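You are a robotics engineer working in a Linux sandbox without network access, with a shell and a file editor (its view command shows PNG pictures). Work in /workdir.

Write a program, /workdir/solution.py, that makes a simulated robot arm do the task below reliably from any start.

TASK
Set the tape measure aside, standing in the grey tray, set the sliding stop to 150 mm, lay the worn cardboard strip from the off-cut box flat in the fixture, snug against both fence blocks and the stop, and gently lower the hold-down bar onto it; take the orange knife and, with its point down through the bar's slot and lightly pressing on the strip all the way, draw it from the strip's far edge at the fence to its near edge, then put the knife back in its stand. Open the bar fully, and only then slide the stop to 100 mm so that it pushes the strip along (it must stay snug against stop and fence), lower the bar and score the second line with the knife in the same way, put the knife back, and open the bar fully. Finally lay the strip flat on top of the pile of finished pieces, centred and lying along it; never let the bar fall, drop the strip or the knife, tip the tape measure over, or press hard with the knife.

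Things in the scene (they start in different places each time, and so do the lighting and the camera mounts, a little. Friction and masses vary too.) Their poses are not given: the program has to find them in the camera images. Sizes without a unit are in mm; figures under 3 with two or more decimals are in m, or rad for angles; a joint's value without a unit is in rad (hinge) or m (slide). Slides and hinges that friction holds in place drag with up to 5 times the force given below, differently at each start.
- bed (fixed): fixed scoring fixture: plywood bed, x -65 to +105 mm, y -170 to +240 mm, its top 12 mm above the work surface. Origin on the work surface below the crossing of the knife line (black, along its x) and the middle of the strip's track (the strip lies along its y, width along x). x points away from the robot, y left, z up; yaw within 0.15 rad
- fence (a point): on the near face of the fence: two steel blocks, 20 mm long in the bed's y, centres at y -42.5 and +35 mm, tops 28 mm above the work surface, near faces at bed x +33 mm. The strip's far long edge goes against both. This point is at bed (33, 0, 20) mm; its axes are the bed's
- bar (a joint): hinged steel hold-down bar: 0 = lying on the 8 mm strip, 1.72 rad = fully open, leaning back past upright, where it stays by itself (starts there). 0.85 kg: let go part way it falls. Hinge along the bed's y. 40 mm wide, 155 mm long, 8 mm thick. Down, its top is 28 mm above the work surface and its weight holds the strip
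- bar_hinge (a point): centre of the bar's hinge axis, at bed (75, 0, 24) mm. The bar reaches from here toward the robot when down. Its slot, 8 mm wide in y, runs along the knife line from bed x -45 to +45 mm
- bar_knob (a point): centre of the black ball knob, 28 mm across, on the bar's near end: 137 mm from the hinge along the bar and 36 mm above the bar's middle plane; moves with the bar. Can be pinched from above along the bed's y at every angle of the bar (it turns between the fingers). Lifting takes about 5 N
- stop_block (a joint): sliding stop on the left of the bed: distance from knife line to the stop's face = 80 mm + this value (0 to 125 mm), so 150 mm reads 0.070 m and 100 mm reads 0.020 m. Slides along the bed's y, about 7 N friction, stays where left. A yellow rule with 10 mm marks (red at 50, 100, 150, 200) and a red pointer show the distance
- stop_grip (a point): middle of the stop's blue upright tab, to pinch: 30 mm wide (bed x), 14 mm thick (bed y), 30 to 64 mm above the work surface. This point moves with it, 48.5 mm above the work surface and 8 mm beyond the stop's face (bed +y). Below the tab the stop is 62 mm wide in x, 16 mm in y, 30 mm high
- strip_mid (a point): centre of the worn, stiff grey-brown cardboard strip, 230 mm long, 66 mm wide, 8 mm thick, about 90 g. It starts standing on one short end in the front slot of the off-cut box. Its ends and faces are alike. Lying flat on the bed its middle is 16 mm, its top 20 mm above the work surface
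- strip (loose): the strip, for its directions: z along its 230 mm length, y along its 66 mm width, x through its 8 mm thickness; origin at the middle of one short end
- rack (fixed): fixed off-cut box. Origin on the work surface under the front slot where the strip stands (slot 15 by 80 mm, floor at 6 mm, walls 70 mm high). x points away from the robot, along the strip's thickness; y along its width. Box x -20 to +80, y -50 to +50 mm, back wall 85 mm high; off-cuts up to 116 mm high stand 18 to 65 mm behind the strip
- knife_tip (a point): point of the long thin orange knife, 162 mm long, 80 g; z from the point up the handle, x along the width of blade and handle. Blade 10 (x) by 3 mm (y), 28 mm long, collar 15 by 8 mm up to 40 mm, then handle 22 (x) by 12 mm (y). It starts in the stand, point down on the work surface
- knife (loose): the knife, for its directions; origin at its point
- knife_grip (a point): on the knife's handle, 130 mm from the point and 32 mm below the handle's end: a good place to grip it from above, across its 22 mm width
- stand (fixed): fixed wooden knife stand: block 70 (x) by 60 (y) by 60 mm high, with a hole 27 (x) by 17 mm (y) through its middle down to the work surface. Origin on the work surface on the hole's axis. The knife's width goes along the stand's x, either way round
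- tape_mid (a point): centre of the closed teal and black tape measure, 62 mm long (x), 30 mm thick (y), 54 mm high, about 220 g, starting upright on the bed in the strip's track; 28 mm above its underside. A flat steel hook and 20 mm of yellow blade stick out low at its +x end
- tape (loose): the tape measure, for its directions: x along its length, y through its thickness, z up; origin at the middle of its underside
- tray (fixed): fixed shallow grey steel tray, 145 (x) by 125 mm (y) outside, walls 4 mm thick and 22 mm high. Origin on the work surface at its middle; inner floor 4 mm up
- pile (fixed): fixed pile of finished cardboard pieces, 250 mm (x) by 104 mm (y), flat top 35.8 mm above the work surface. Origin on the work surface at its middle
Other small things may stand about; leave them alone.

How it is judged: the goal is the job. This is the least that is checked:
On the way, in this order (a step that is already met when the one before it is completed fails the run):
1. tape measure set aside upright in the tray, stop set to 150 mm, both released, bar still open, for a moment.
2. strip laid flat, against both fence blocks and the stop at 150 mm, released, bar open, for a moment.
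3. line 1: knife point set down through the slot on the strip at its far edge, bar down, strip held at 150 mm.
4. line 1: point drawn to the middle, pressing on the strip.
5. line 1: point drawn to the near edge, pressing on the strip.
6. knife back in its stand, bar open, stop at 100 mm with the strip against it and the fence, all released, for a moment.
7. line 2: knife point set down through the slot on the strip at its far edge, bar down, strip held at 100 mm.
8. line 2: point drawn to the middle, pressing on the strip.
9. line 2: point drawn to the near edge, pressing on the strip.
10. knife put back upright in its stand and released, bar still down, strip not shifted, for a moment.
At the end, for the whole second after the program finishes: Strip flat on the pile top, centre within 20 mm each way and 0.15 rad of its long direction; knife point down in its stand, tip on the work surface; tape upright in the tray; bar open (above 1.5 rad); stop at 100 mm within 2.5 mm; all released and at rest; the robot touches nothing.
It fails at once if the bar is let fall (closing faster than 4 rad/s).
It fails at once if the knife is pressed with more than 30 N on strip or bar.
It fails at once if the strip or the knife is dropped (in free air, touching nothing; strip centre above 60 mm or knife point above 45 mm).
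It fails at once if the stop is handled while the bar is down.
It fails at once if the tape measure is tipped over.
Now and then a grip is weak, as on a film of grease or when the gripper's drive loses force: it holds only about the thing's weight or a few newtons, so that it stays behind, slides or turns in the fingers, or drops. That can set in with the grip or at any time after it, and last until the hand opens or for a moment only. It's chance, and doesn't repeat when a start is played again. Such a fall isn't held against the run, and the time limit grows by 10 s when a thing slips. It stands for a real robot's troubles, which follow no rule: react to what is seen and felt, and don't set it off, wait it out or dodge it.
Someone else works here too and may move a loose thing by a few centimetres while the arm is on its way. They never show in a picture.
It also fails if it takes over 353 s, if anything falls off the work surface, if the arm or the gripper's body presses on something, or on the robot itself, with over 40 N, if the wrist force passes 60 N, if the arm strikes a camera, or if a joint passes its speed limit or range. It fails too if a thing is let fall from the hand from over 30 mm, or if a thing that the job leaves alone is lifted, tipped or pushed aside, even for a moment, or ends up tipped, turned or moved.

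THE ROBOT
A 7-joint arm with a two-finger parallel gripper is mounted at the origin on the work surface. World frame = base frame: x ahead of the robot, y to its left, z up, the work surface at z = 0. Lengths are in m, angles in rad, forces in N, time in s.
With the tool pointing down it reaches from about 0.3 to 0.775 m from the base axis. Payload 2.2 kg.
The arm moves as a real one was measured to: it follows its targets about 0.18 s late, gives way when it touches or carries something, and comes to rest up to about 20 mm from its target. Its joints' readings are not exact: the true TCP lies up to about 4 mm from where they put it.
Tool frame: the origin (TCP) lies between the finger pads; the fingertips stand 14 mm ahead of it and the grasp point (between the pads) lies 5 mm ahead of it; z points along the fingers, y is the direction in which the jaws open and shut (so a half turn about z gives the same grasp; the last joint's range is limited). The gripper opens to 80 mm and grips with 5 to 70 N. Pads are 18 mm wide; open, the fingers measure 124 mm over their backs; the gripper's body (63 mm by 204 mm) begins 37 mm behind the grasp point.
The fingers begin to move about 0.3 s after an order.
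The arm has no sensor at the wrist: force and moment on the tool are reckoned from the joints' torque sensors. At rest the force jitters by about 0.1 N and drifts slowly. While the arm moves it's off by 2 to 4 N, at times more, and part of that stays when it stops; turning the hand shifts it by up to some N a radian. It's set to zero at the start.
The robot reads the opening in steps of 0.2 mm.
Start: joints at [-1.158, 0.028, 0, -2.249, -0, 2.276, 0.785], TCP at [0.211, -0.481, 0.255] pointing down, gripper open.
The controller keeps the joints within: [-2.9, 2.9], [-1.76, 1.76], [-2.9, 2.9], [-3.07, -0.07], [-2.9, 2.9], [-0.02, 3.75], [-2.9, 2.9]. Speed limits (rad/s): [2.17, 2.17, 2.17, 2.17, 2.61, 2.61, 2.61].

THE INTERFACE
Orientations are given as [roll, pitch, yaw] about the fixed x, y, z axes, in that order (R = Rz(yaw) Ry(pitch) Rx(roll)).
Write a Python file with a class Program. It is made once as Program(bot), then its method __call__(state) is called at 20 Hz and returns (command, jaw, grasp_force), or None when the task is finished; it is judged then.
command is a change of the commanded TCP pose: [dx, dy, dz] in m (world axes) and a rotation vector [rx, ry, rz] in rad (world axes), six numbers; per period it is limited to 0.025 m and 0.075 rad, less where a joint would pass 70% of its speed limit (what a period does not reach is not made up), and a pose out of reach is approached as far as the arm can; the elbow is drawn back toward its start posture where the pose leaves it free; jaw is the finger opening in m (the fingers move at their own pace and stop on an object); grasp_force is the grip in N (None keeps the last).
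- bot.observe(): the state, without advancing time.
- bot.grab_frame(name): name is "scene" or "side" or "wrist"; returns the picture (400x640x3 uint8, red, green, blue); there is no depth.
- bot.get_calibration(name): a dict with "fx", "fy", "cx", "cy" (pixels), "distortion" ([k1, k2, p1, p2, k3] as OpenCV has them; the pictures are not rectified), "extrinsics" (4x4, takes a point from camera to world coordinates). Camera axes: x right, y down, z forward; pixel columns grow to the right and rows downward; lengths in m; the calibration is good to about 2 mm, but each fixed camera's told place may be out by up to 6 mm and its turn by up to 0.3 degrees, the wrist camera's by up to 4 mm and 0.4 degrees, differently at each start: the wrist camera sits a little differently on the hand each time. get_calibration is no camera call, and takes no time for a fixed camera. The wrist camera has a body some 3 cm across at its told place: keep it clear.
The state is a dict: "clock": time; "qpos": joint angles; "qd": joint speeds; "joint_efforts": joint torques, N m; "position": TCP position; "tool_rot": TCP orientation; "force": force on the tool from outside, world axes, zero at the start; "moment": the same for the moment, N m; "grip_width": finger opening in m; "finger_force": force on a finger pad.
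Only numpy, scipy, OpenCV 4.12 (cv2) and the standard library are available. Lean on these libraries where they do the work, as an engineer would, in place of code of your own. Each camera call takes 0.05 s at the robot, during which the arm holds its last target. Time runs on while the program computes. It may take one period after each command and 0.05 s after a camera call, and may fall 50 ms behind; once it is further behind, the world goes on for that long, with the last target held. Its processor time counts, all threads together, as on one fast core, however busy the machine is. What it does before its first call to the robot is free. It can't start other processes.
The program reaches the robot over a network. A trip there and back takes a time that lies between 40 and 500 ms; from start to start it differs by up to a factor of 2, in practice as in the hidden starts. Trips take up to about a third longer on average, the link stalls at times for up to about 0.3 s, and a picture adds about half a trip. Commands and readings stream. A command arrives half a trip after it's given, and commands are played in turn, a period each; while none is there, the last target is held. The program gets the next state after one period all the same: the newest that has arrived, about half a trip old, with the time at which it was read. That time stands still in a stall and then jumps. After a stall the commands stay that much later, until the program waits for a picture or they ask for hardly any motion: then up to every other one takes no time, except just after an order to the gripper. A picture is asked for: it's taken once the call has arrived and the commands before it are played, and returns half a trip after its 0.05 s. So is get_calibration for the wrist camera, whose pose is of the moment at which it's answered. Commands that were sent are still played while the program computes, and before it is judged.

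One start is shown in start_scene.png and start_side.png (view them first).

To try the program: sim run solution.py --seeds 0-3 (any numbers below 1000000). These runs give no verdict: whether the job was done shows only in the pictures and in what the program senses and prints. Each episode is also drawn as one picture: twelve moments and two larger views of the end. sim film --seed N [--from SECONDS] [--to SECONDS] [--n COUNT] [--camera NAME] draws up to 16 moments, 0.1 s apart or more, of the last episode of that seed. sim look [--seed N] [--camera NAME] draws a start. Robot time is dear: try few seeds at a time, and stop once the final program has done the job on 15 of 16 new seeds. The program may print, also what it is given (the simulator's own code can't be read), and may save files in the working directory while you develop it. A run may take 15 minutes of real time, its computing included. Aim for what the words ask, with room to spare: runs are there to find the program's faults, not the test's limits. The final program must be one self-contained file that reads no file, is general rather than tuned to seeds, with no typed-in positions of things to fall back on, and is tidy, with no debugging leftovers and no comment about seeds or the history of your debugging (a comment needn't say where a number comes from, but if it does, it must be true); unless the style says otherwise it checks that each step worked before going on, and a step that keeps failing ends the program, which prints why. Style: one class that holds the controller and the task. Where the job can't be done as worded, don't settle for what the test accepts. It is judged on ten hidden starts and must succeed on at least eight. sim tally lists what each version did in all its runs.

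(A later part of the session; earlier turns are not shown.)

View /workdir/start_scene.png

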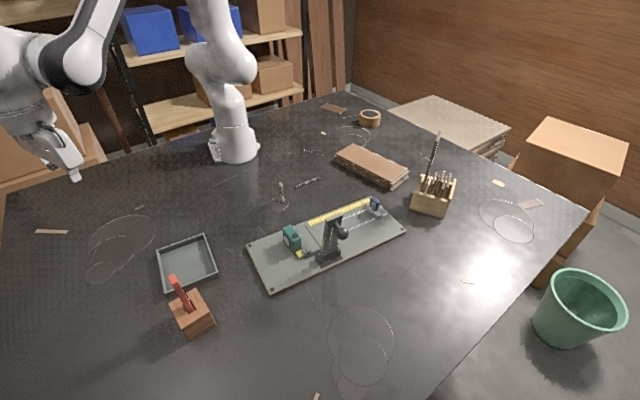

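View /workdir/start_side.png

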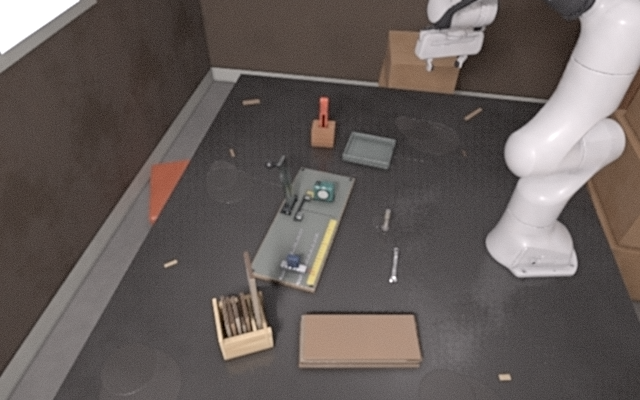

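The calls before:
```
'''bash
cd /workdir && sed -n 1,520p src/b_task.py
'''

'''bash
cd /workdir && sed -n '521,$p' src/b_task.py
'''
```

```text


# ---------------------------------------------------------------- the job

BED_TOP, STRIP_TOP, BAR_TOP, TRAY_FLOOR, STAND_TOP, PILE_TOP = 0.012, 0.020, 0.028, 0.004, 0.060, 0.0358
FINGERTIP, GRASP_POINT, WIDE = 0.014, 0.005, 0.08
BAR_OPEN = 1.72
CLEAR = 0.22  # tool height at which the empty hand passes over all but the standing strip
# Expected size of the errors: bed pose (x, y, yaw), readings of joints 2 to 7, camera mount.
ERROR_SIZES = np.r_[0.02, 0.02, 0.03, 0.004, 0.004, 0.004, 0.025, 0.005, 0.04, [0.0025] * 3, [0.005] * 3]


def bar_frame(angle):
    return pose((0.075, 0, 0.024), angle * Y)


def require(condition, complaint):
    if not condition:
        raise RuntimeError(complaint)


class Program:
    """The job is a generator that yields one command a period. A step that goes wrong raises
    RuntimeError and is tried again, from a fresh look at the scene."""

    def __init__(self, bot):
        self.bot = bot
        self.state = bot.observe()
        self.joints = self.state["qpos"].copy()  # where the joints should be
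        self.goal = self.sent = kinematics(self.joints)[0]
        self.friction_side = np.zeros(7)
        self.trim, self.effort = np.zeros(6), np.zeros(6)
        self.jaw, self.opening, self.grip = WIDE, WIDE, 40.0
        self.held = self.held_width = self.lost_at = None

        self.lens = bot.get_calibration("wrist")
        self.told_mount = self.mount = inverse(self.goal) @ self.lens["extrinsics"]
        self.errors, self.joint_error = np.zeros(len(ERROR_SIZES)), np.zeros(7)
        self.sightings, self.touches = [], []

        self.rough_bed = self.bed = self.tray = self.stand = self.pile = self.rack = None
        self.bar, self.stop, self.stop_drag = BAR_OPEN, None, 0.0
        self.socket = None  # the knife's pose when it is put into the stand
        self.knife_in_hand, self.knife_stowed = None, True
        self.job = self.run()

    def __call__(self, state):
        self.state = state
        return next(self.job, None)

    def run(self):
        scoring = [(self.snug_strip,), (self.swing_bar, 0.0), (self.score_line,), (self.stow_knife,),
                   (self.swing_bar, BAR_OPEN)]
        steps = [(self.survey,), (self.calibrate,), (self.set_tape_aside,), (self.feel_bed,),
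                 (self.set_stop, 0.150), (self.lay_strip,), *scoring,
                 (self.set_stop, 0.100), *scoring, (self.pile_strip,)]
        for step, *arguments in steps:
            for attempt in range(4):
                try:
                    if attempt:
                        yield from self.back_off()
                    yield from step(*arguments)
                    break
                except RuntimeError as trouble:
                    self.say(f"Trouble in {step.__name__}: {trouble}.")
            else:
                self.say(f"Giving up: {step.__name__} keeps failing.")
                return
        self.say("Done.")

    def say(self, text):
        print(f"{self.state['clock']:3.0f} s  {text}")

    def back_off(self):
        """Lets go of all but the knife, where it is safe to, and goes up."""
        self.effort = np.zeros(6)
        yield from self.rest()
        self.goal, self.trim = self.tool(), np.zeros(6)
        if self.held in ("tape measure", "strip"):
            yield from self.touch(-Z, 0.3, speed=0.03)
            self.lost_at = self.tool()[:3, 3]
        if self.held != "knife" and self.jaw == 0 and self.state["grip_width"] > 0.003:
            yield from self.release()
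        yield from self.move(at_height(self.goal, max(self.goal[2, 3], 0.26)), speed=0.15)

    # ------------------------------------------------------------ control

    def tool(self):
        return kinematics(self.state["qpos"] + self.joint_error)[0]

    def tick(self):
        """The command that takes the tool to self.goal, where it exerts the wrench self.effort.

        It leads the goal by as much as the arm's springs need to overcome friction and sag.
        """
        if self.held and self.state["grip_width"] < self.held_width - 0.005:
            thing, self.held, self.lost_at = self.held, None, self.tool()[:3, 3]
            raise RuntimeError(f"the {thing} slipped from the fingers")
        aim = moved(self.goal, self.trim)
        now, J, stiffness = kinematics(self.joints)
        solve = np.linalg.pinv(J)
        step = solve @ twist(now, aim) - ELBOW_RETURN * self.joints[2] * (np.eye(7) - solve @ J)[2]
        self.joints = self.joints + step
        self.friction_side = np.clip(self.friction_side + step / REVERSAL, -1, 1)
        torque = FRICTION * self.friction_side + SAG * J[2] + WRIST_BIAS + J.T @ self.effort
        lead = J @ (np.linalg.solve(stiffness, torque) - self.joint_error)
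        command = twist(self.sent, moved(aim, lead))
        command /= max(1, np.linalg.norm(command[:3]) / 0.024, np.linalg.norm(command[3:]) / 0.07,
                       np.abs(solve @ command / JOINT_STEP).max())
        self.sent = moved(self.sent, command)
        return command, self.jaw, self.grip

    def wait(self, seconds):
        for _ in range(round(20 * seconds)):
            yield self.tick()

    def rest(self, seconds=0.35):
        """Lets the arm stop, and gets a state that is later than every command sent."""
        yield from self.wait(seconds)
        self.bot.get_calibration("wrist")
        self.state = self.bot.observe()

    def follow(self, path, seconds, limit=None):
        """Moves the goal along path(0..1); with a limit, only until the force has changed by that much."""
        before = self.state["force"]
        for u in np.linspace(0, 1, max(2, round(20 * seconds)) + 1)[1:]:
            self.goal = path(u)
            yield self.tick()
            if limit and np.linalg.norm(self.state["force"] - before) > limit:
                self.goal = self.tool()
                raise RuntimeError("something is in the way")

    def move(self, *targets, speed=0.3, limit=None):
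        """Moves straight to each target in turn, rounding the corners."""
        start, legs, end, overlap = self.goal, [], 0.0, 0.0
        for a, b in zip((start,) + targets, targets):
            change = twist(a, b)
            distance, angle = np.linalg.norm(change[:3]), np.linalg.norm(change[3:])
            seconds = max(1.5 * distance / speed, 3.3 * distance ** 0.5, 1.45 * angle, angle ** 0.5, 0.1)
            begin = end - min(overlap, 0.35 * seconds)
            legs.append((change, begin, seconds))
            end, overlap = begin + seconds, 0.35 * seconds

        def path(u):
            T = start
            for change, begin, seconds in legs:
                T = moved(T, change * ease((u * end - begin) / seconds))
            return T

        yield from self.follow(path, end, limit)

    def travel(self, target, height=CLEAR, speed=0.3):
        """Goes up to the height, across, and down to the target."""
        corners = [at_height(T, height) for T in (self.goal, target) if T[2, 3] < height - 0.002]
        self.trim = np.zeros(6)
        yield from self.move(*corners, target, speed=speed)

    def settle(self, tolerance=0.001, point=(0, 0, 0)):
        """Trims the command until the given point of the tool rests where the goal has it."""
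        may_reverse = np.array([False, True, False, True, True, True, True])
        for _ in range(4):
            yield from self.rest()
            tool = self.tool()
            error = twist(tool, self.goal)
            if np.linalg.norm(apply(tool, point) - apply(self.goal, point)) < tolerance > 0.06 * np.abs(error[3:]).max():
                return
            J = kinematics(self.joints)[1]
            short = np.linalg.pinv(J) @ error
            # A joint that has gone past its place only needs the friction lead reversed.
            past = (short * self.friction_side < -0.5 * REVERSAL) & may_reverse
            may_reverse &= ~past
            self.friction_side = np.where(past, np.sign(short), self.friction_side)
            self.trim = self.trim + 0.85 * J @ np.where(past, 0, short)
            yield from self.wait(0.1)
        yield from self.rest()

    def touch(self, direction, distance, speed=0.015, force=3.5):
        """Creeps along until something is felt, and stays there. Tells whether it was."""
        start, felt = self.goal, []
        for travelled in np.arange(0, distance + 0.012, speed / 20):
            self.goal = pose(direction * travelled) @ start
            yield self.tick()
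            felt.append(-self.state["force"] @ direction)
            if len(felt) > 12 and min(felt[-2:]) > np.median(felt[8:][-30:]) + force:
                yield from self.rest(0.15)
                self.goal = pose(direction * (twist(start, self.tool())[:3] @ direction)) @ start
                return True
            if twist(start, self.tool())[:3] @ direction > distance:
                break
        return False

    def shove(self, direction, distance, speed, point=(0, 0, 0), drag=0.0, flex=0.0, sink=0.0):
        """Takes a point of the tool a distance along a direction against friction, without passing it.

        drag is a force that is known not to move it yet; flex is how far, per newton, the thing
        pushed lags behind the fingers; sink is how far the goal follows the tool down, so that a
        downward effort is kept up. Returns the force that it took.
        """
        start, steady, origin = self.goal, self.effort, apply(self.tool(), point)
        _, J, stiffness = kinematics(self.joints)
        wrench = np.r_[direction, np.cross(start[:3, :3] @ point, direction)]
        give = wrench @ J @ np.linalg.solve(stiffness, J.T @ wrench)
        advances, clock = [drag * give] * 11, None
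        for _ in range(400):
            shift = apply(self.tool(), point) - origin
            done = np.clip(shift @ direction, 0, advances[-1])
            drag = (advances[-1] - done) / give
            left = distance - shift @ direction + flex * drag
            self.goal = pose(done * direction + np.clip(shift[2], -sink, 0) * Z) @ start
            if left < 0.0005:
                self.effort = steady
                yield from self.wait(0.3)
                return drag
            require(drag < 48, "it doesn't move")
            if self.state["clock"] != clock:
                clock, not_yet_seen = self.state["clock"], advances[-1] - advances[-11]
                advances.append(advances[-1] + np.clip((left - not_yet_seen + 0.0004) / 8, 0, speed / 20))
            self.effort = steady + wrench * (advances[-1] - done) / give
            yield self.tick()
        raise RuntimeError("it doesn't get there")

    def set_jaw(self, opening):
        """Orders the fingers and waits until they have stopped."""
        self.jaw, self.held, widths = opening, None, []
        yield from self.rest(0.4)
        while len(widths) < 40 and (len(widths) < 4 or np.ptp(widths[-4:]) > 0.0003):
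            clock = self.state["clock"]
            yield self.tick()
            if self.state["clock"] > clock:
                widths.append(self.state["grip_width"])

    def reach(self, grasp, opening, tolerance=0.001, height=0.0):
        """Brings the open fingers down around a thing; it gets slower toward the end."""
        self.jaw = self.opening = opening
        above = pose(0.045 * Z) @ grasp
        if height:
            yield from self.travel(above, height)
        else:
            yield from self.move(above)
        yield from self.move(pose(0.008 * Z) @ grasp, speed=0.1, limit=12)
        yield from self.move(grasp, speed=0.03, limit=12)
        yield from self.settle(tolerance)

    def grasp(self, thing, width, force, weight=0.0):
        self.grip = force
        yield from self.set_jaw(0.0)
        require(abs(self.state["grip_width"] - width) < 0.005, f"the fingers didn't close on the {thing}")
        self.held, self.held_width, self.lost_at = thing, self.state["grip_width"], None
        self.effort = np.r_[weight * Z, 0, 0, 0]

    def release(self):
        self.effort = np.zeros(6)
        yield from self.set_jaw(self.opening)

    # ------------------------------------------------------------ planning

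    def is_clear(self, tool, opening):
        """Whether the hand would keep off the fixed things."""
        bar = self.bed @ bar_frame(self.bar)
        blocks = [(np.eye(4), (-2000, 2000), (-2000, 2000), 0), (self.bed, (-65, 105), (-170, 240), 12),
                  (self.bed, (33, 55), (-53, 46), 28), (self.bed, (65, 100), (-38, 38), 34),
                  (self.bed @ pose(self.stop * Y), (-31, 31), (0, 16), 64),
                  (self.stand, (-35, 35), (-30, 30), 60), (self.rack, (-20, 80), (-50, 50), 116),
                  (self.pile, (-125, 125), (-52, 52), 35.8),
                  *((self.tray, (x - 2, x + 2), (-62, 62), 22) for x in (-70.5, 70.5)),
                  *((self.tray, (-72, 72), (y - 2, y + 2), 22) for y in (-60.5, 60.5))]
        if self.knife_stowed:
            blocks.append((self.stand, (-20, 20), (-20, 20), 162))
        solids = [(T, x, y, (-100, top)) for T, x, y, top in blocks]
        solids += [(bar, (-155, 0), (-23, 23), (-9, 5)), (bar, (-151, -123), (-14, 14), (0, 52))]
        points, margin = apply(tool, np.vstack([HAND_BULK, *fingers(opening)])), np.array([-2, 2])
        return not any(inside(points, T, x + margin, y + margin, z).any() for T, x, y, z in solids)

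    @staticmethod
    def via(a, b, height):
        """Corners of a way between two tool poses that turns the last joint the way it can go."""
        corners = [at_height(a, height), at_height(b, height)]
        turns = [(heading(T, 1) + QUARTER - np.arctan2(T[1, 3], T[0, 3]) + 0.75 * np.pi) % (2 * np.pi) for T in (a, b)]
        if abs(turns[0] - turns[1]) > 2.6:
            middle = (corners[0][:3, 3] + corners[1][:3, 3]) / 2
            corners.insert(1, hand(middle, np.arctan2(middle[1], middle[0]) + np.mean(turns) - 0.75 * np.pi))
        return corners

    def plan(self, thing, grasps, places, opening):
        """The first grasp, in the thing's frame, and place for it that the hand can get to."""
        for grasp in grasps:
            pick = thing @ grasp
            if not self.is_clear(pick, opening):
                continue
            for place in sorted(places, key=lambda T: np.linalg.norm(twist(thing, T)[3:])):
                put, joints = place @ grasp, self.joints
                if not self.is_clear(put, opening):
                    continue
                for corner in (*self.via(self.goal, pick, CLEAR), pick, *self.via(pick, put, CLEAR), put):
                    joints = joints if joints is None else joints_after(joints, corner)
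                if joints is not None:
                    return pick, place
        raise RuntimeError("it lies where the hand can't take it")

    # ------------------------------------------------------------ looking

    def look(self, name="wrist"):
        """A picture, less the fingers; the arm must be at rest."""
        channels = cv2.transform(self.bot.grab_frame(name).astype(np.float32), CHANNELS)
        self.state = self.bot.observe()
        if name != "wrist":
            lens = self.bot.get_calibration(name)
            return View(channels, lens, lens["extrinsics"], None)
        view = View(channels, self.lens, self.mount, self.state["qpos"])
        for finger in fingers(self.state["grip_width"]):
            outline = cv2.convexHull(np.int32(project(view, finger * (1.25, 1, 1.08))))
            cv2.fillConvexPoly(channels, outline, (np.nan,) * 3)
        return self.calibrated(view)

    def look_from(self, target, height=CLEAR):
        yield from self.travel(target, height)
        yield from self.rest()
        return self.look()

    def look_down_on(self, point, height, aside=0.0):
        """A picture from above with the point near its middle; aside shifts the hand to the left."""
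        azimuth = np.arctan2(point[1], point[0])
        distance = np.clip(np.hypot(*point[:2]) - 0.03, 0.33, 0.66)
        target = flat(0, 0, azimuth) @ hand((distance, aside, height), 0, 0.15)
        yield from self.move(*self.via(self.goal, target, max(height, self.goal[2, 3])), target)
        yield from self.rest()
        return self.look()

    def calibrated(self, view):
        return view._replace(camera=kinematics(view.joints + self.joint_error)[0] @ self.mount)

    def find_fallen(self, name, shape, middle, yaws, tint, level):
        """The pose of a long flat thing that lies near where it was lost, perhaps propped on something."""
        self.jaw = WIDE
        view = yield from self.look_down_on(self.lost_at, 0.42)
        spots = spots_within(self.lost_at, 0.36, gap=0.008)
        spots = spots[~inside(spots, self.rack, (-20, 80), (-50, 50))]
        rough = search([view], shape, spots, yaws, middle, tint, level, floor=0.02)
        require(rough.support > 0.2, f"can't see the {name}")
        about, views = rough.pose @ pose(middle), [view]
        for aside in (-0.06, 0.06):
            views.append((yield from self.look_down_on(about[:3, 3], 0.27, aside)))
        ray = (view.camera[:3, 3] - about[:3, 3]) / (view.camera[2, 3] - about[2, 3])

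        def refined(T, span):
            return fit(views[1:], shape, lambda v: T @ pose(v[:3], v[3:]) @ inverse(pose(middle)), span)

        found = best(refined(pose(rise * ray) @ about @ pose(rotvec=pitch * Y), (0.008, 0.005, 0.008, 0.1, 0.08, 0.04))
                     for rise in (-0.012, 0.004, 0.02, 0.04) for pitch in (-0.3, -0.15, 0, 0.15, 0.3))
        found = refined(found.pose @ pose(middle), (0.003, 0.003, 0.003, 0.15, 0.03, 0.02))
        require(found.support > 0.5, f"can't make out how the {name} lies")
        return found.pose

    def survey(self):
        """Finds the fixed things roughly, in the fixed cameras."""
        yield self.tick()
        views = [self.look("side"), self.look("scene")]
        spots, half_turn = spots_within((0, 0), 0.78, 0.3), np.arange(-QUARTER, QUARTER, 0.13)
        spots = spots[spots[:, 0] > 0.1]

        def find(name, shape, footprint, *hints):
            nonlocal spots
            found = search(views, shape, spots, *hints)
            require(found.support > 0.25, f"can't see the {name}")
            spots = spots[~inside(spots, found.pose, *footprint)]
            return found.pose

        self.bed = self.rough_bed = find("bed", BED_ROUGH, ((-110, 150), (-210, 280)),
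                                         np.arange(-0.2, 0.21, 0.04), (-0.05, 0.12, BED_TOP), YELLOW, 0.3)
        self.tray = find("tray", TRAY, ((-70, 70), (-60, 60)), half_turn, (0, 0, TRAY_FLOOR), TEAL + 0.3 * BRIGHT, 0.08)
        self.stand = find("knife stand", join(STAND, placed(HANDLE_TOP, flat(0, 0, QUARTER) @ UPRIGHT)),
                          ((-200, 200), (-200, 200)), half_turn[::2], (0, 0, 0.04), RED, 0.3)
        self.pile = find("pile", PILE, ((-130, 130), (-60, 60)), half_turn, (0, 0, PILE_TOP), WARM, 0.35)
        self.rack = find("off-cut box", RACK, ((0, 0), (0, 0)), half_turn, (0.07, 0, 0.075), WARM, 0.3)

    def sight_bed(self, view, shape):
        """Adds a view of the bed to the calibration. Returns the view, placed by the bed itself."""
        shift, turn = (0.003, 0.006) if len(self.sightings) > 3 else (0.025 / (1 + len(self.sightings)), 0.08)
        rough = fit_flat(view, shape, self.bed, shift, turn).pose
        for _ in range(2):
            found = fit([view], shape, lambda v: rough @ pose(v[:3], v[3:]), [0.004] * 3 + [0.02] * 3, sweep=False)
            rough = found.pose
        require(found.support > 0.45, "can't make out the bed")
        covariance = np.linalg.inv(found.information / 0.4 ** 2 + np.eye(6)) + np.diag([1e-4] * 3 + [5e-4] * 3) ** 2
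        self.sightings.append((view.joints, inverse(view.camera) @ found.pose,
                               np.linalg.cholesky(np.linalg.inv(covariance)).T))

        self.recalibrate()
        return view._replace(camera=self.bed @ inverse(found.pose) @ view.camera)

    def recalibrate(self):
        """Finds the bed pose, joint errors and camera mount that best explain all sightings and touches."""
        def unpack(scaled):
            e = scaled * ERROR_SIZES
            return self.rough_bed @ flat(*e[:3]), np.r_[0, e[3:9]], self.told_mount @ pose(e[9:12], e[12:])

        def misfit(scaled):
            bed, joint_error, mount = unpack(scaled)
            seen = [weight @ twist(np.eye(4), inverse(kinematics(joints + joint_error)[0] @ mount @ sight) @ bed)
                    for joints, sight, weight in self.sightings]
            felt = [(kinematics(joints + joint_error)[0][2, 3] - FINGERTIP - BED_TOP) / 1e-4 for joints in self.touches]
            return np.concatenate([scaled, felt, *seen])

        self.errors = least_squares(misfit, self.errors, method="lm", ftol=0.01).x
        before, readings = kinematics(self.joints)[0], self.joints - self.joint_error
        self.bed, self.joint_error, self.mount = unpack(self.errors)
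        self.joints = readings + self.joint_error
        self.goal = moved(self.goal, twist(before, kinematics(self.joints)[0]))

    def calibrate(self):
        """Looks at tray and stand, then at the bed with the hand turned and leant in several ways."""
        x, y = (self.tray[:2, 3] + self.stand[:2, 3]) / 2
        first = yield from self.look_from(hand((x, y + 0.02, 0.28), -QUARTER))
        for position, yaw, lean in (((0, 0.07, 0.24), -QUARTER, 0), ((-0.03, 0.12, 0.13), -0.7, 0.3),
                                    ((0, 0.09, 0.13), QUARTER, 0), ((0, 0.02, 0.24), 0, -0.15)):
            view = yield from self.look_from(self.bed @ hand(position, yaw, lean), height=0)
            view = self.sight_bed(view, BARE_BED)
        self.find_stop(view)
        view = self.calibrated(first)
        tray = best(fit_flat(view, TRAY, self.tray @ flat(0, 0, yaw), 0.025, 0.2) for yaw in (0, QUARTER))
        stand = best(fit_flat(view, STAND, self.stand @ flat(0, 0, yaw), 0.025, 0.2) for yaw in np.arange(0, 3, 0.4))
        require(min(tray.support, stand.support) > 0.5, "can't make out tray and knife stand")
        self.tray, self.stand = tray.pose, flat(*stand.pose[:2, 3], nearest_half_turn(heading(stand.pose), 0))

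    def feel_bed(self):
        """Pictures leave the fingertips' height least certain, so they touch the cleared bed."""
        self.jaw = 0.0
        yield from self.travel(self.bed @ hand((-0.02, -0.1, BED_TOP + FINGERTIP + 0.014)), height=0.14)
        require((yield from self.touch(-Z, 0.022)), "the bed wasn't felt")
        require(abs(self.tool()[2, 3] - FINGERTIP - BED_TOP) < 0.005, "something lies on the bed")
        self.touches.append(self.state["qpos"])
        self.recalibrate()

    # ------------------------------------------------------------ tape measure

    def floor_at(self, point):
        if inside(point, self.bed, (-65, 105), (-170, 240)):
            return BED_TOP
        return TRAY_FLOOR if inside(point, self.tray, (-68, 68), (-58, 58)) else 0.0

    def find_tape(self, view, near, radius):
        found = search([view], TAPE, spots_within(near, radius, gap=0.008), np.arange(-np.pi, np.pi, 0.2),
                       (-0.012, 0, 0.054), TEAL, 0.3, self.floor_at(near))
        require(found.support > 0.2, "can't see the tape measure")
        found = fit_flat(view, TAPE, at_height(found.pose, self.floor_at(found.pose[:3, 3])), 0.006, 0.1)
        require(found.support > 0.45, "can't see the tape measure standing upright")
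        return found.pose

    def tape_grasp(self, tape):
        """Across the thickness, or across the length if something is in the way of that."""
        for turn, shift, width in ((0, 0, 0.030), (0, -0.010, 0.030), (QUARTER, 0, 0.060)):
            yaw = nearest_half_turn(heading(tape) + turn, 0.8 * turn)
            grasp = hand(apply(tape, (shift, 0, 0.032 + GRASP_POINT)), yaw)
            if self.is_clear(grasp, WIDE):
                return grasp, width
        raise RuntimeError("the tape measure stands where the hand can't take it")

    def set_tape_aside(self):
        self.jaw = WIDE
        near = apply(self.bed, (0, -0.02, 0)) if self.lost_at is None else self.lost_at
        view = yield from self.look_down_on(near, 0.25)
        tape = self.find_tape(view, near, 0.2)
        for _ in range(4):
            grasp, _ = self.tape_grasp(tape)
            view = yield from self.look_from(pose(0.055 * Z) @ grasp, height=min(0.2, self.goal[2, 3]))
            tape = self.find_tape(view, tape[:3, 3], 0.08)
            grasp, width = self.tape_grasp(tape)
            yield from self.reach(grasp, WIDE, 0.002)
            # Closing on it off centre would tip it, so a last look makes sure it hasn't been moved.
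            again = fit_flat(self.look(), TAPE, tape, 0.006, 0.1)
            if again.support > 0.4 and np.abs(again.values[:2]).max() < 0.003:
                break
        else:
            raise RuntimeError("the tape measure isn't between the fingers")
        yield from self.grasp("tape measure", width, 50, weight=2.2)
        to_stand = self.stand[:2, 3] - self.tray[:2, 3]
        yaw = nearest_half_turn(np.arctan2(to_stand[1], to_stand[0]), 0)
        target = hand((*self.tray[:2, 3], grasp[2, 3] - tape[2, 3] + TRAY_FLOOR), yaw)
        yield from self.travel(pose(0.012 * Z) @ target, height=0.078, speed=0.15)
        require((yield from self.touch(-Z, 0.025)), "the tray's floor wasn't felt")
        yield from self.release()
        self.lost_at = self.tray[:3, 3]
        view = yield from self.look_from(at_height(self.goal, 0.14), height=0)
        x, y, z = (inverse(self.tray) @ self.find_tape(view, self.tray[:3, 3], 0.05))[:3, 3]
        require(np.hypot(x, y) < 0.02, "the tape measure isn't well within the tray")
        self.lost_at = None
        self.say(f"Tape measure stands in the tray, {np.hypot(x, y) / MM:.0f} mm from its middle.")

    # ------------------------------------------------------------ stop

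    def find_stop(self, view):
        found = best(fit([view], STOP, lambda v, y=y: self.bed @ pose((y + v[0]) * Y), [0.015])
                     for y in np.arange(0.09, 0.21, 0.022))
        require(found.support > 0.35, "can't make out the stop")
        self.stop = (inverse(self.bed) @ found.pose)[1, 3]

    def read_stop(self, near):
        over_track = inside(self.goal[:3, 3], self.bed, (-30, 30), (-170, 240))
        view = yield from self.look_from(self.bed @ hand((-0.02, near - 0.02, 0.11)), 0.11 if over_track else CLEAR)
        self.find_stop(self.sight_bed(view, BED))

    def set_stop(self, distance):
        self.jaw = 0.04
        yield from self.read_stop(self.stop)
        for _ in range(3):
            if abs(self.stop - distance) < 0.0012:
                break
            yield from self.reach(self.bed @ hand((0, self.stop + 0.008, 0.0485 + GRASP_POINT)), 0.04)
            yield from self.grasp("stop", 0.014, 70)
            way = distance + 0.008 - apply(inverse(self.bed), self.tool()[:3, 3])[1]
            self.stop_drag = yield from self.shove(np.sign(way) * self.bed[:3, 1], abs(way), 0.025,
                                                   drag=0.8 * self.stop_drag, flex=5e-5)
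            yield from self.release()
            yield from self.read_stop(distance)
            self.say(f"Stop at {self.stop / MM:.1f} mm, moved with {self.stop_drag:.0f} N.")
        require(abs(self.stop - distance) < 0.0012, "the stop won't come to its mark")

    # ------------------------------------------------------------ strip

    def find_standing_strip(self):
```

```text
        self.jaw = WIDE
        view = yield from self.look_from(self.rack @ hand((0.01, 0, 0.30)), height=0.30)
        rack = search([view], RACK, spots_within(apply(self.rack, (0.03, 0, 0)), 0.06, gap=0.008),
                      heading(self.rack) + np.arange(-0.5, 0.51, 0.1), (0.03, 0, 0.07), BRIGHT, -np.inf)
        require(rack.support > 0.5, "can't make out the off-cut box")
        self.rack = rack.pose

        def standing(v, lean):
            return self.rack @ pose((0, v[0], 0.006), (0, lean + v[1], v[2])) @ pose(0.115 * Z) @ UPRIGHT

        return best(fit([view], STRIP_TOP_END, lambda v, lean=lean: standing(v, lean), (0.012, 0.04, 0.08))
                    for lean in (-0.07, 0, 0.07))

    def lay_strip(self):
        """Takes the standing strip by its top end, sets its foot on the bed and lets it pivot flat."""
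        if self.lost_at is not None and np.linalg.norm(self.lost_at[:2] - self.rack[:2, 3]) > 0.1:
            return
        found = yield from self.find_standing_strip()
        if self.lost_at is not None and found.support < 0.55:
            return
        require(found.support > 0.45, "can't make out the strip in the box")
        depth = 0.018  # of the strip between the pads; it pivots about the middle of that
        arm = 0.230 - depth / 2
        yield from self.reach(found.pose @ inverse(UPRIGHT) @ hand((0, 0, 0.115 - depth + FINGERTIP)), WIDE, 0.0015)
        yield from self.grasp("strip", 0.066, 40, weight=0.9)

        def laying(u, lift):
            tilt, lean = 0.5 + u * (QUARTER - 0.52), 0.5 * (1 - ease(1.4 * u - 0.4))
            pivot = (-0.008, self.stop - 0.032 - 0.008 * u - arm * np.sin(tilt),
                     BED_TOP + lift + 0.004 * (1 + u) + arm * np.cos(tilt))
            return self.bed @ hand(pivot, QUARTER, lean) @ pose((depth / 2 - FINGERTIP) * Z)

        yield from self.move(self.goal @ pose(-0.125 * Z), speed=0.15, limit=15)
        yield from self.move(laying(0, 0.11), laying(0, 0.01), speed=0.25)
        self.grip, self.effort = 25, np.r_[-0.5 * Z, 0, 0, 0]
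        yield from self.follow(lambda u: laying(ease(u), 0.01 * (1 - ease(5 * u))), 4.0)
        low = BED_TOP + FINGERTIP + 0.0015
        yield from self.move(self.bed @ hand((-0.006, self.stop - 0.008 - arm, low), QUARTER), speed=0.04)
        yield from self.settle(0.0015)
        yield from self.release()

    def find_lying_strip(self):
        """Looks in the fixture first, unless the strip was lost. Also tells whether it lies flat in there."""
        if self.lost_at is None:
            target = self.bed @ hand((-0.04, self.stop - 0.245, 0.15), QUARTER, 0.3)
            view = yield from self.look_from(target, 0.07 if self.goal[2, 3] < 0.07 else CLEAR)
            view = self.sight_bed(view, BED)
            found = fit_flat(view, STRIP, self.bed @ flat(-0.008, self.stop - 0.123, QUARTER, 0.016), 0.015, 0.06)
            if found.support > 0.65:
                return found.pose, True
            self.lost_at = self.bed[:3, 3]
        half_turn = np.arange(-QUARTER, QUARTER, 0.08)
        return (yield from self.find_fallen("strip", join(STRIP, STRIP_FACE), 0.004 * Z, half_turn, WARM, 0.25)), False

    def move_strip(self, strip, place):
        """Carries the lying strip, pinched across its width, and lays it down at the place."""
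        grasps = [hand((x, 0, FINGERTIP - 0.0028), yaw)
                  for x in (0, -0.028, 0.028, -0.056, 0.056, -0.08, 0.08, -0.1, 0.1) for yaw in (0, np.pi)]
        pick, place = self.plan(strip, grasps, [place, place @ flat(0, 0, np.pi)], WIDE)
        self.jaw = WIDE
        if np.linalg.norm(twist(self.goal, pick)[3:]) > 0.5 or self.goal[2, 3] > 0.2:
            yield from self.move(*self.via(self.goal, pick, CLEAR))
        yield from self.move(at_height(pick, 0.14))
        yield from self.reach(pick, WIDE, 0.0008)
        yield from self.grasp("strip", 0.066, 70, weight=0.9)
        put = place @ inverse(strip) @ self.tool()
        free = pose(self.bed[:3, :3] @ (-0.003, -0.003, 0.03)) @ self.goal
        yield from self.move(free, *self.via(free, put, 0.18), pose(0.014 * Z) @ put, speed=0.25)
        require((yield from self.touch(-Z, 0.03)), "nothing was felt under the strip")
        yield from self.release()

    def push_strip(self, start, end):
        """Pushes with the closed fingertips between two points on the bed."""
        start, end = (self.bed @ hand((*p, BED_TOP + FINGERTIP + 0.0025), QUARTER) for p in (start, end))
        yield from self.travel(pose(0.012 * Z) @ start, height=0.06)
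        yield from self.move(start, limit=12)
        yield from self.settle(0.001)
        yield from self.move(end, speed=0.02, limit=15)
        yield from self.rest(0.3)
        yield from self.move(moved(end, 0.5 * twist(end, start)))

    def gaps(self, strip):
        """From the strip to the two fence blocks and to the stop."""
        far, near = (apply(inverse(self.bed) @ strip, [(-0.115, y, 0), (0.115, y, 0)]) for y in (-0.033, 0.033))
        to_fence = 0.033 - np.interp((-0.0425, 0.035), far[:, 1], far[:, 0])
        return to_fence, self.stop - max(far[1, 1], near[1, 1])

    def snug_strip(self):
        for _ in range(4):
            strip, in_fixture = yield from self.find_lying_strip()
            if not in_fixture:
                yield from self.move_strip(strip, self.bed @ flat(-0.008, self.stop - 0.123, QUARTER, 0.016))
                continue
            to_fence, to_stop = self.gaps(strip)
            if max(to_fence) < 0.0007 and to_stop < 0.001:
                self.say(f"Strip lies {max(to_fence) / MM:.1f} mm from the fence, {to_stop / MM:.1f} mm from the stop.")
                return
            # The fingertips reach 9 mm from the tool's axis along the strip and 14.5 mm across it.
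            # Each push aims a little past the contact, toward the stop too weakly to move that.
            self.jaw = 0.0
            (x, y, _), (side, _, _) = apply(inverse(self.bed) @ strip, [(-0.115, 0, 0), (-0.03, 0.033, 0)])
            if to_stop > 0.001:
                yield from self.push_strip((x, y - 0.009 - 0.007), (x, self.stop - 0.230 - 0.009 + 0.003))
            yield from self.push_strip((side - 0.0145 - 0.007, -0.005), (-0.033 - 0.0145 + 0.006, -0.003))
        raise RuntimeError("the strip won't lie snug")

    def pile_strip(self):
        self.jaw = WIDE
        self.pile = flat(*self.pile[:2, 3], nearest_half_turn(heading(self.pile), 0))
        if self.lost_at is None:
            view = yield from self.look_from(self.pile @ hand((0.04, 0, 0.26)))
            found = fit_flat(view, PILE, self.pile, 0.025, 0.1)
            require(found.support > 0.4, "can't make out the pile")
            self.pile = found.pose
        strip, _ = yield from self.find_lying_strip()
        #: self.say(f"gaps {self.gaps(strip)}")
        place = self.pile @ pose((PILE_TOP + 0.004) * Z)
        yield from self.move_strip(strip, place)
        self.lost_at = self.pile[:3, 3]
        target = self.pile @ hand((0, 0, 0.22))
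        yield from self.move(*self.via(self.goal, target, 0.22))
        yield from self.rest()
        found = fit_flat(self.look(), STRIP_FACE, place, 0.015, 0.08)
        x, y, yaw = found.values
        require(found.support > 0.65 and max(abs(x), abs(y)) < 0.012 and abs(yaw) < 0.08, "the strip is askew")
        self.say(f"Strip lies on the pile, {np.hypot(x, y) / MM:.0f} mm and {abs(yaw):.2f} rad from its middle.")

    # ------------------------------------------------------------ bar

    def swing_bar(self, end):
        if self.bar is None:
            view = yield from self.look_from(self.bed @ hand((-0.02, 0, 0.24)), 0.24)
            self.bar = 0.0 if fit_flat(view, CLOSED_BAR, self.bed, 0.002, 0.005).support > 0.6 else BAR_OPEN
        start = self.bar
        if start == end:
            return

        def at(angle):
            return self.bed @ hand(apply(bar_frame(angle), (-0.137, 0, 0.036)) + GRASP_POINT * Z)

        yield from self.reach(at(start), 0.055, 0.0015, height=CLEAR)
        self.bar = None
        yield from self.grasp("bar", 0.028, 50)
        beyond = 0.015 * np.sign(end - start)
        yield from self.follow(lambda u: at(start + (end + beyond - start) * ease(u)), 3.8)
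        yield from self.rest()
        require(np.linalg.norm((self.tool() - at(end))[:3, 3]) < 0.007, "the bar hasn't gone all the way")
        self.goal = at(end)
        yield from self.release()
        self.bar = end
        yield from self.move(pose(0.05 * Z) @ self.goal)
        self.say("Bar is open." if end else "Bar is down.")

    # ------------------------------------------------------------ knife

    def find_standing_knife(self):
        self.jaw = 0.05
        yield from self.move(*self.via(self.goal, self.stand @ hand((0, -0.01, 0), QUARTER), 0.225))
        yield from self.rest()
        view = self.look()
        found = fit_flat(view, STAND, self.stand, 0.008, 0.08)
        require(found.support > 0.5, "can't make out the knife stand")
        self.stand = found.pose
        self.socket = self.stand @ flat(0, 0, QUARTER) @ UPRIGHT
        return fit([view], HANDLE_TOP, lambda v: self.socket @ pose(rotvec=v), (0.1, 0.13, 0.1))

    def watch_knife(self):
        """Updates how the knife sits in the fingers. Returns how far its point has moved there."""
        view, before = self.look(), self.knife_in_hand
        tool = self.tool()

        def refined(slide=0.0, turn=0.0, sideways=0.0):
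            # One picture hardly tells a sideways shift from a slide, so that is only allowed when needed.
            start = pose(rotvec=turn * Y) @ before @ pose(slide * X)
            return fit([view], KNIFE, lambda v: tool @ pose(v[:3], (v[3], v[4], 0)) @ start,
                       (sideways + 1e-5, 0.001, 0.004, 0.01, 0.06))

        found = refined()
        if found.support < 0.8:
            found = best(refined(slide) for slide in np.arange(-0.028, 0.015, 0.007))
        if found.support < 0.7:
            found = best([found] + [refined(slide, turn, 0.006) for slide in np.arange(-0.028, 0.015, 0.007)
                                    for turn in np.arange(-0.36, 0.4, 0.12)])
        require(found.support > 0.5, "can't make out the knife in the fingers")
        self.knife_in_hand = inverse(tool) @ found.pose
        #: self.say(f"in hand {(self.knife_in_hand - before)[:3, 3] * 1e3} {found.support:.2f}")
        return np.linalg.norm((self.knife_in_hand - before)[:3, 3])

    def hover_knife(self, upright):
        """Brings the knife over a pose, then down to it, checking on the way that it sits as it did."""
        def holding(lift=0.0):
            return pose(lift * Z) @ upright @ inverse(self.knife_in_hand)

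        lift = 0.105 - upright[2, 3]
        self.trim = np.zeros(6)
        yield from self.move(*self.via(self.goal, holding(), max(holding(lift)[2, 3], 0.2)), speed=0.25)
        yield from self.rest(0.25)
        slid = self.watch_knife()
        for _ in range(3):
            yield from self.move(holding(0.005), holding(), speed=0.12, limit=12)
            yield from self.settle(0.0008, self.knife_in_hand[:3, 3])
            latest = self.watch_knife()
            slid += latest
            if latest < 0.002:
                return slid
        raise RuntimeError("the knife keeps sliding in the fingers")

    def score_line(self):
        yield from self.stow_knife()
        found = yield from self.find_standing_knife()
        require(found.support > 0.5, "can't see the knife in its stand")
        yield from self.reach(found.pose @ inverse(UPRIGHT) @ hand((0, 0, 0.130 + GRASP_POINT)), 0.05)
        yield from self.grasp("knife", 0.022, 60, weight=0.8)
        self.knife_in_hand, self.knife_stowed = inverse(self.tool()) @ found.pose, False
        yield from self.move(pose(0.075 * Z) @ self.goal, speed=0.12, limit=15)

        def point():
            return (inverse(self.bed) @ self.tool() @ self.knife_in_hand)[:3, 3]

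        slid = yield from self.hover_knife(self.bed @ flat(0.032, 0, QUARTER, BAR_TOP + 0.006) @ UPRIGHT)
        require(slid < 0.012, "the knife has slid in the fingers")
        unloaded = self.state["force"][2]
        require((yield from self.touch(-Z, 0.03)), "the strip wasn't felt under the knife")
        self.effort = np.r_[-4.5 * Z, 0, 0, 0]
        self.watch_knife()
        start = point()
        require(abs(start[2] - STRIP_TOP) < 0.004 and start[0] > 0.029, "the knife isn't on the strip's far edge")
        yield from self.wait(0.3)
        felt = []
        for command in self.shove(-self.bed[:3, 0], start[0] + 0.0325, 0.018, self.knife_in_hand[:3, 3], sink=0.015):
            yield command
            felt.append(self.state["force"][2] - unloaded)
        self.watch_knife()
        end = point()
        require(abs(end[2] - STRIP_TOP) < 0.004 and end[0] < -0.029, "the knife hasn't reached the near edge")
        require(min(felt) > 1, "the knife didn't press all the way")
        self.say(f"Scored from {start[0] / MM:.1f} to {end[0] / MM:.1f} mm with {min(felt):.0f} to {max(felt):.0f} N.")
        #: self.say(f"{start * 1e3} {end * 1e3}")

    def pick_up_knife(self):
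        """Takes the fallen knife at a slant, so that leaning the hand the other way stands it up."""
        knife = yield from self.find_fallen("knife", KNIFE, np.array([0.135, 0, 0.006]),
                                            np.arange(-np.pi, np.pi, 0.1), RED, 0.7)
        grasps = [hand((x, 0, FINGERTIP * np.cos(lean) + 0.009 * np.sin(lean) - 0.0045), yaw, sign * lean)
                  for lean in (0.7, 0.5, 0.3, 0.1) for x in (0.13, 0.105, 0.15, 0.085) for yaw, sign in ((np.pi, 1), (0, -1))]
        places = [self.stand @ flat(0, 0, yaw) @ UPRIGHT for yaw in (QUARTER, -QUARTER)]
        pick, self.socket = self.plan(knife, grasps, places, 0.036)
        self.jaw = 0.036
        yield from self.move(*self.via(self.goal, pick, CLEAR))
        yield from self.reach(pick, 0.036, 0.0008)
        yield from self.grasp("knife", 0.022, 70, weight=0.8)
        self.knife_in_hand = inverse(self.tool()) @ knife

    def stow_knife(self):
        if self.knife_stowed:
            return
        if not self.held:
            if np.linalg.norm(self.lost_at[:2] - self.stand[:2, 3]) < 0.05:
                self.knife_stowed = (yield from self.find_standing_knife()).support > 0.6
                if self.knife_stowed:
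                    self.lost_at = None
                    return
            yield from self.pick_up_knife()
        self.effort = np.r_[0.8 * Z, 0, 0, 0]
        yield from self.move(pose(0.025 * Z) @ self.goal)
        yield from self.hover_knife(pose((STAND_TOP + 0.008) * Z) @ self.socket)
        yield from self.move(pose(0.008 * Z) @ self.socket @ inverse(self.knife_in_hand), speed=0.06, limit=10)
        require((yield from self.touch(-Z, 0.025)), "the knife didn't reach the bottom of its stand")
        require((self.tool() @ self.knife_in_hand)[2, 3] < 0.004, "the knife is stuck on its way into the stand")
        yield from self.release()
        self.lost_at = self.stand[:3, 3]
        yield from self.move(self.goal @ pose(-0.05 * Z))
        require((yield from self.find_standing_knife()).support > 0.5, "the knife isn't in its stand")
        self.knife_stowed, self.lost_at = True, None
        self.say("Knife is back in its stand.")
```

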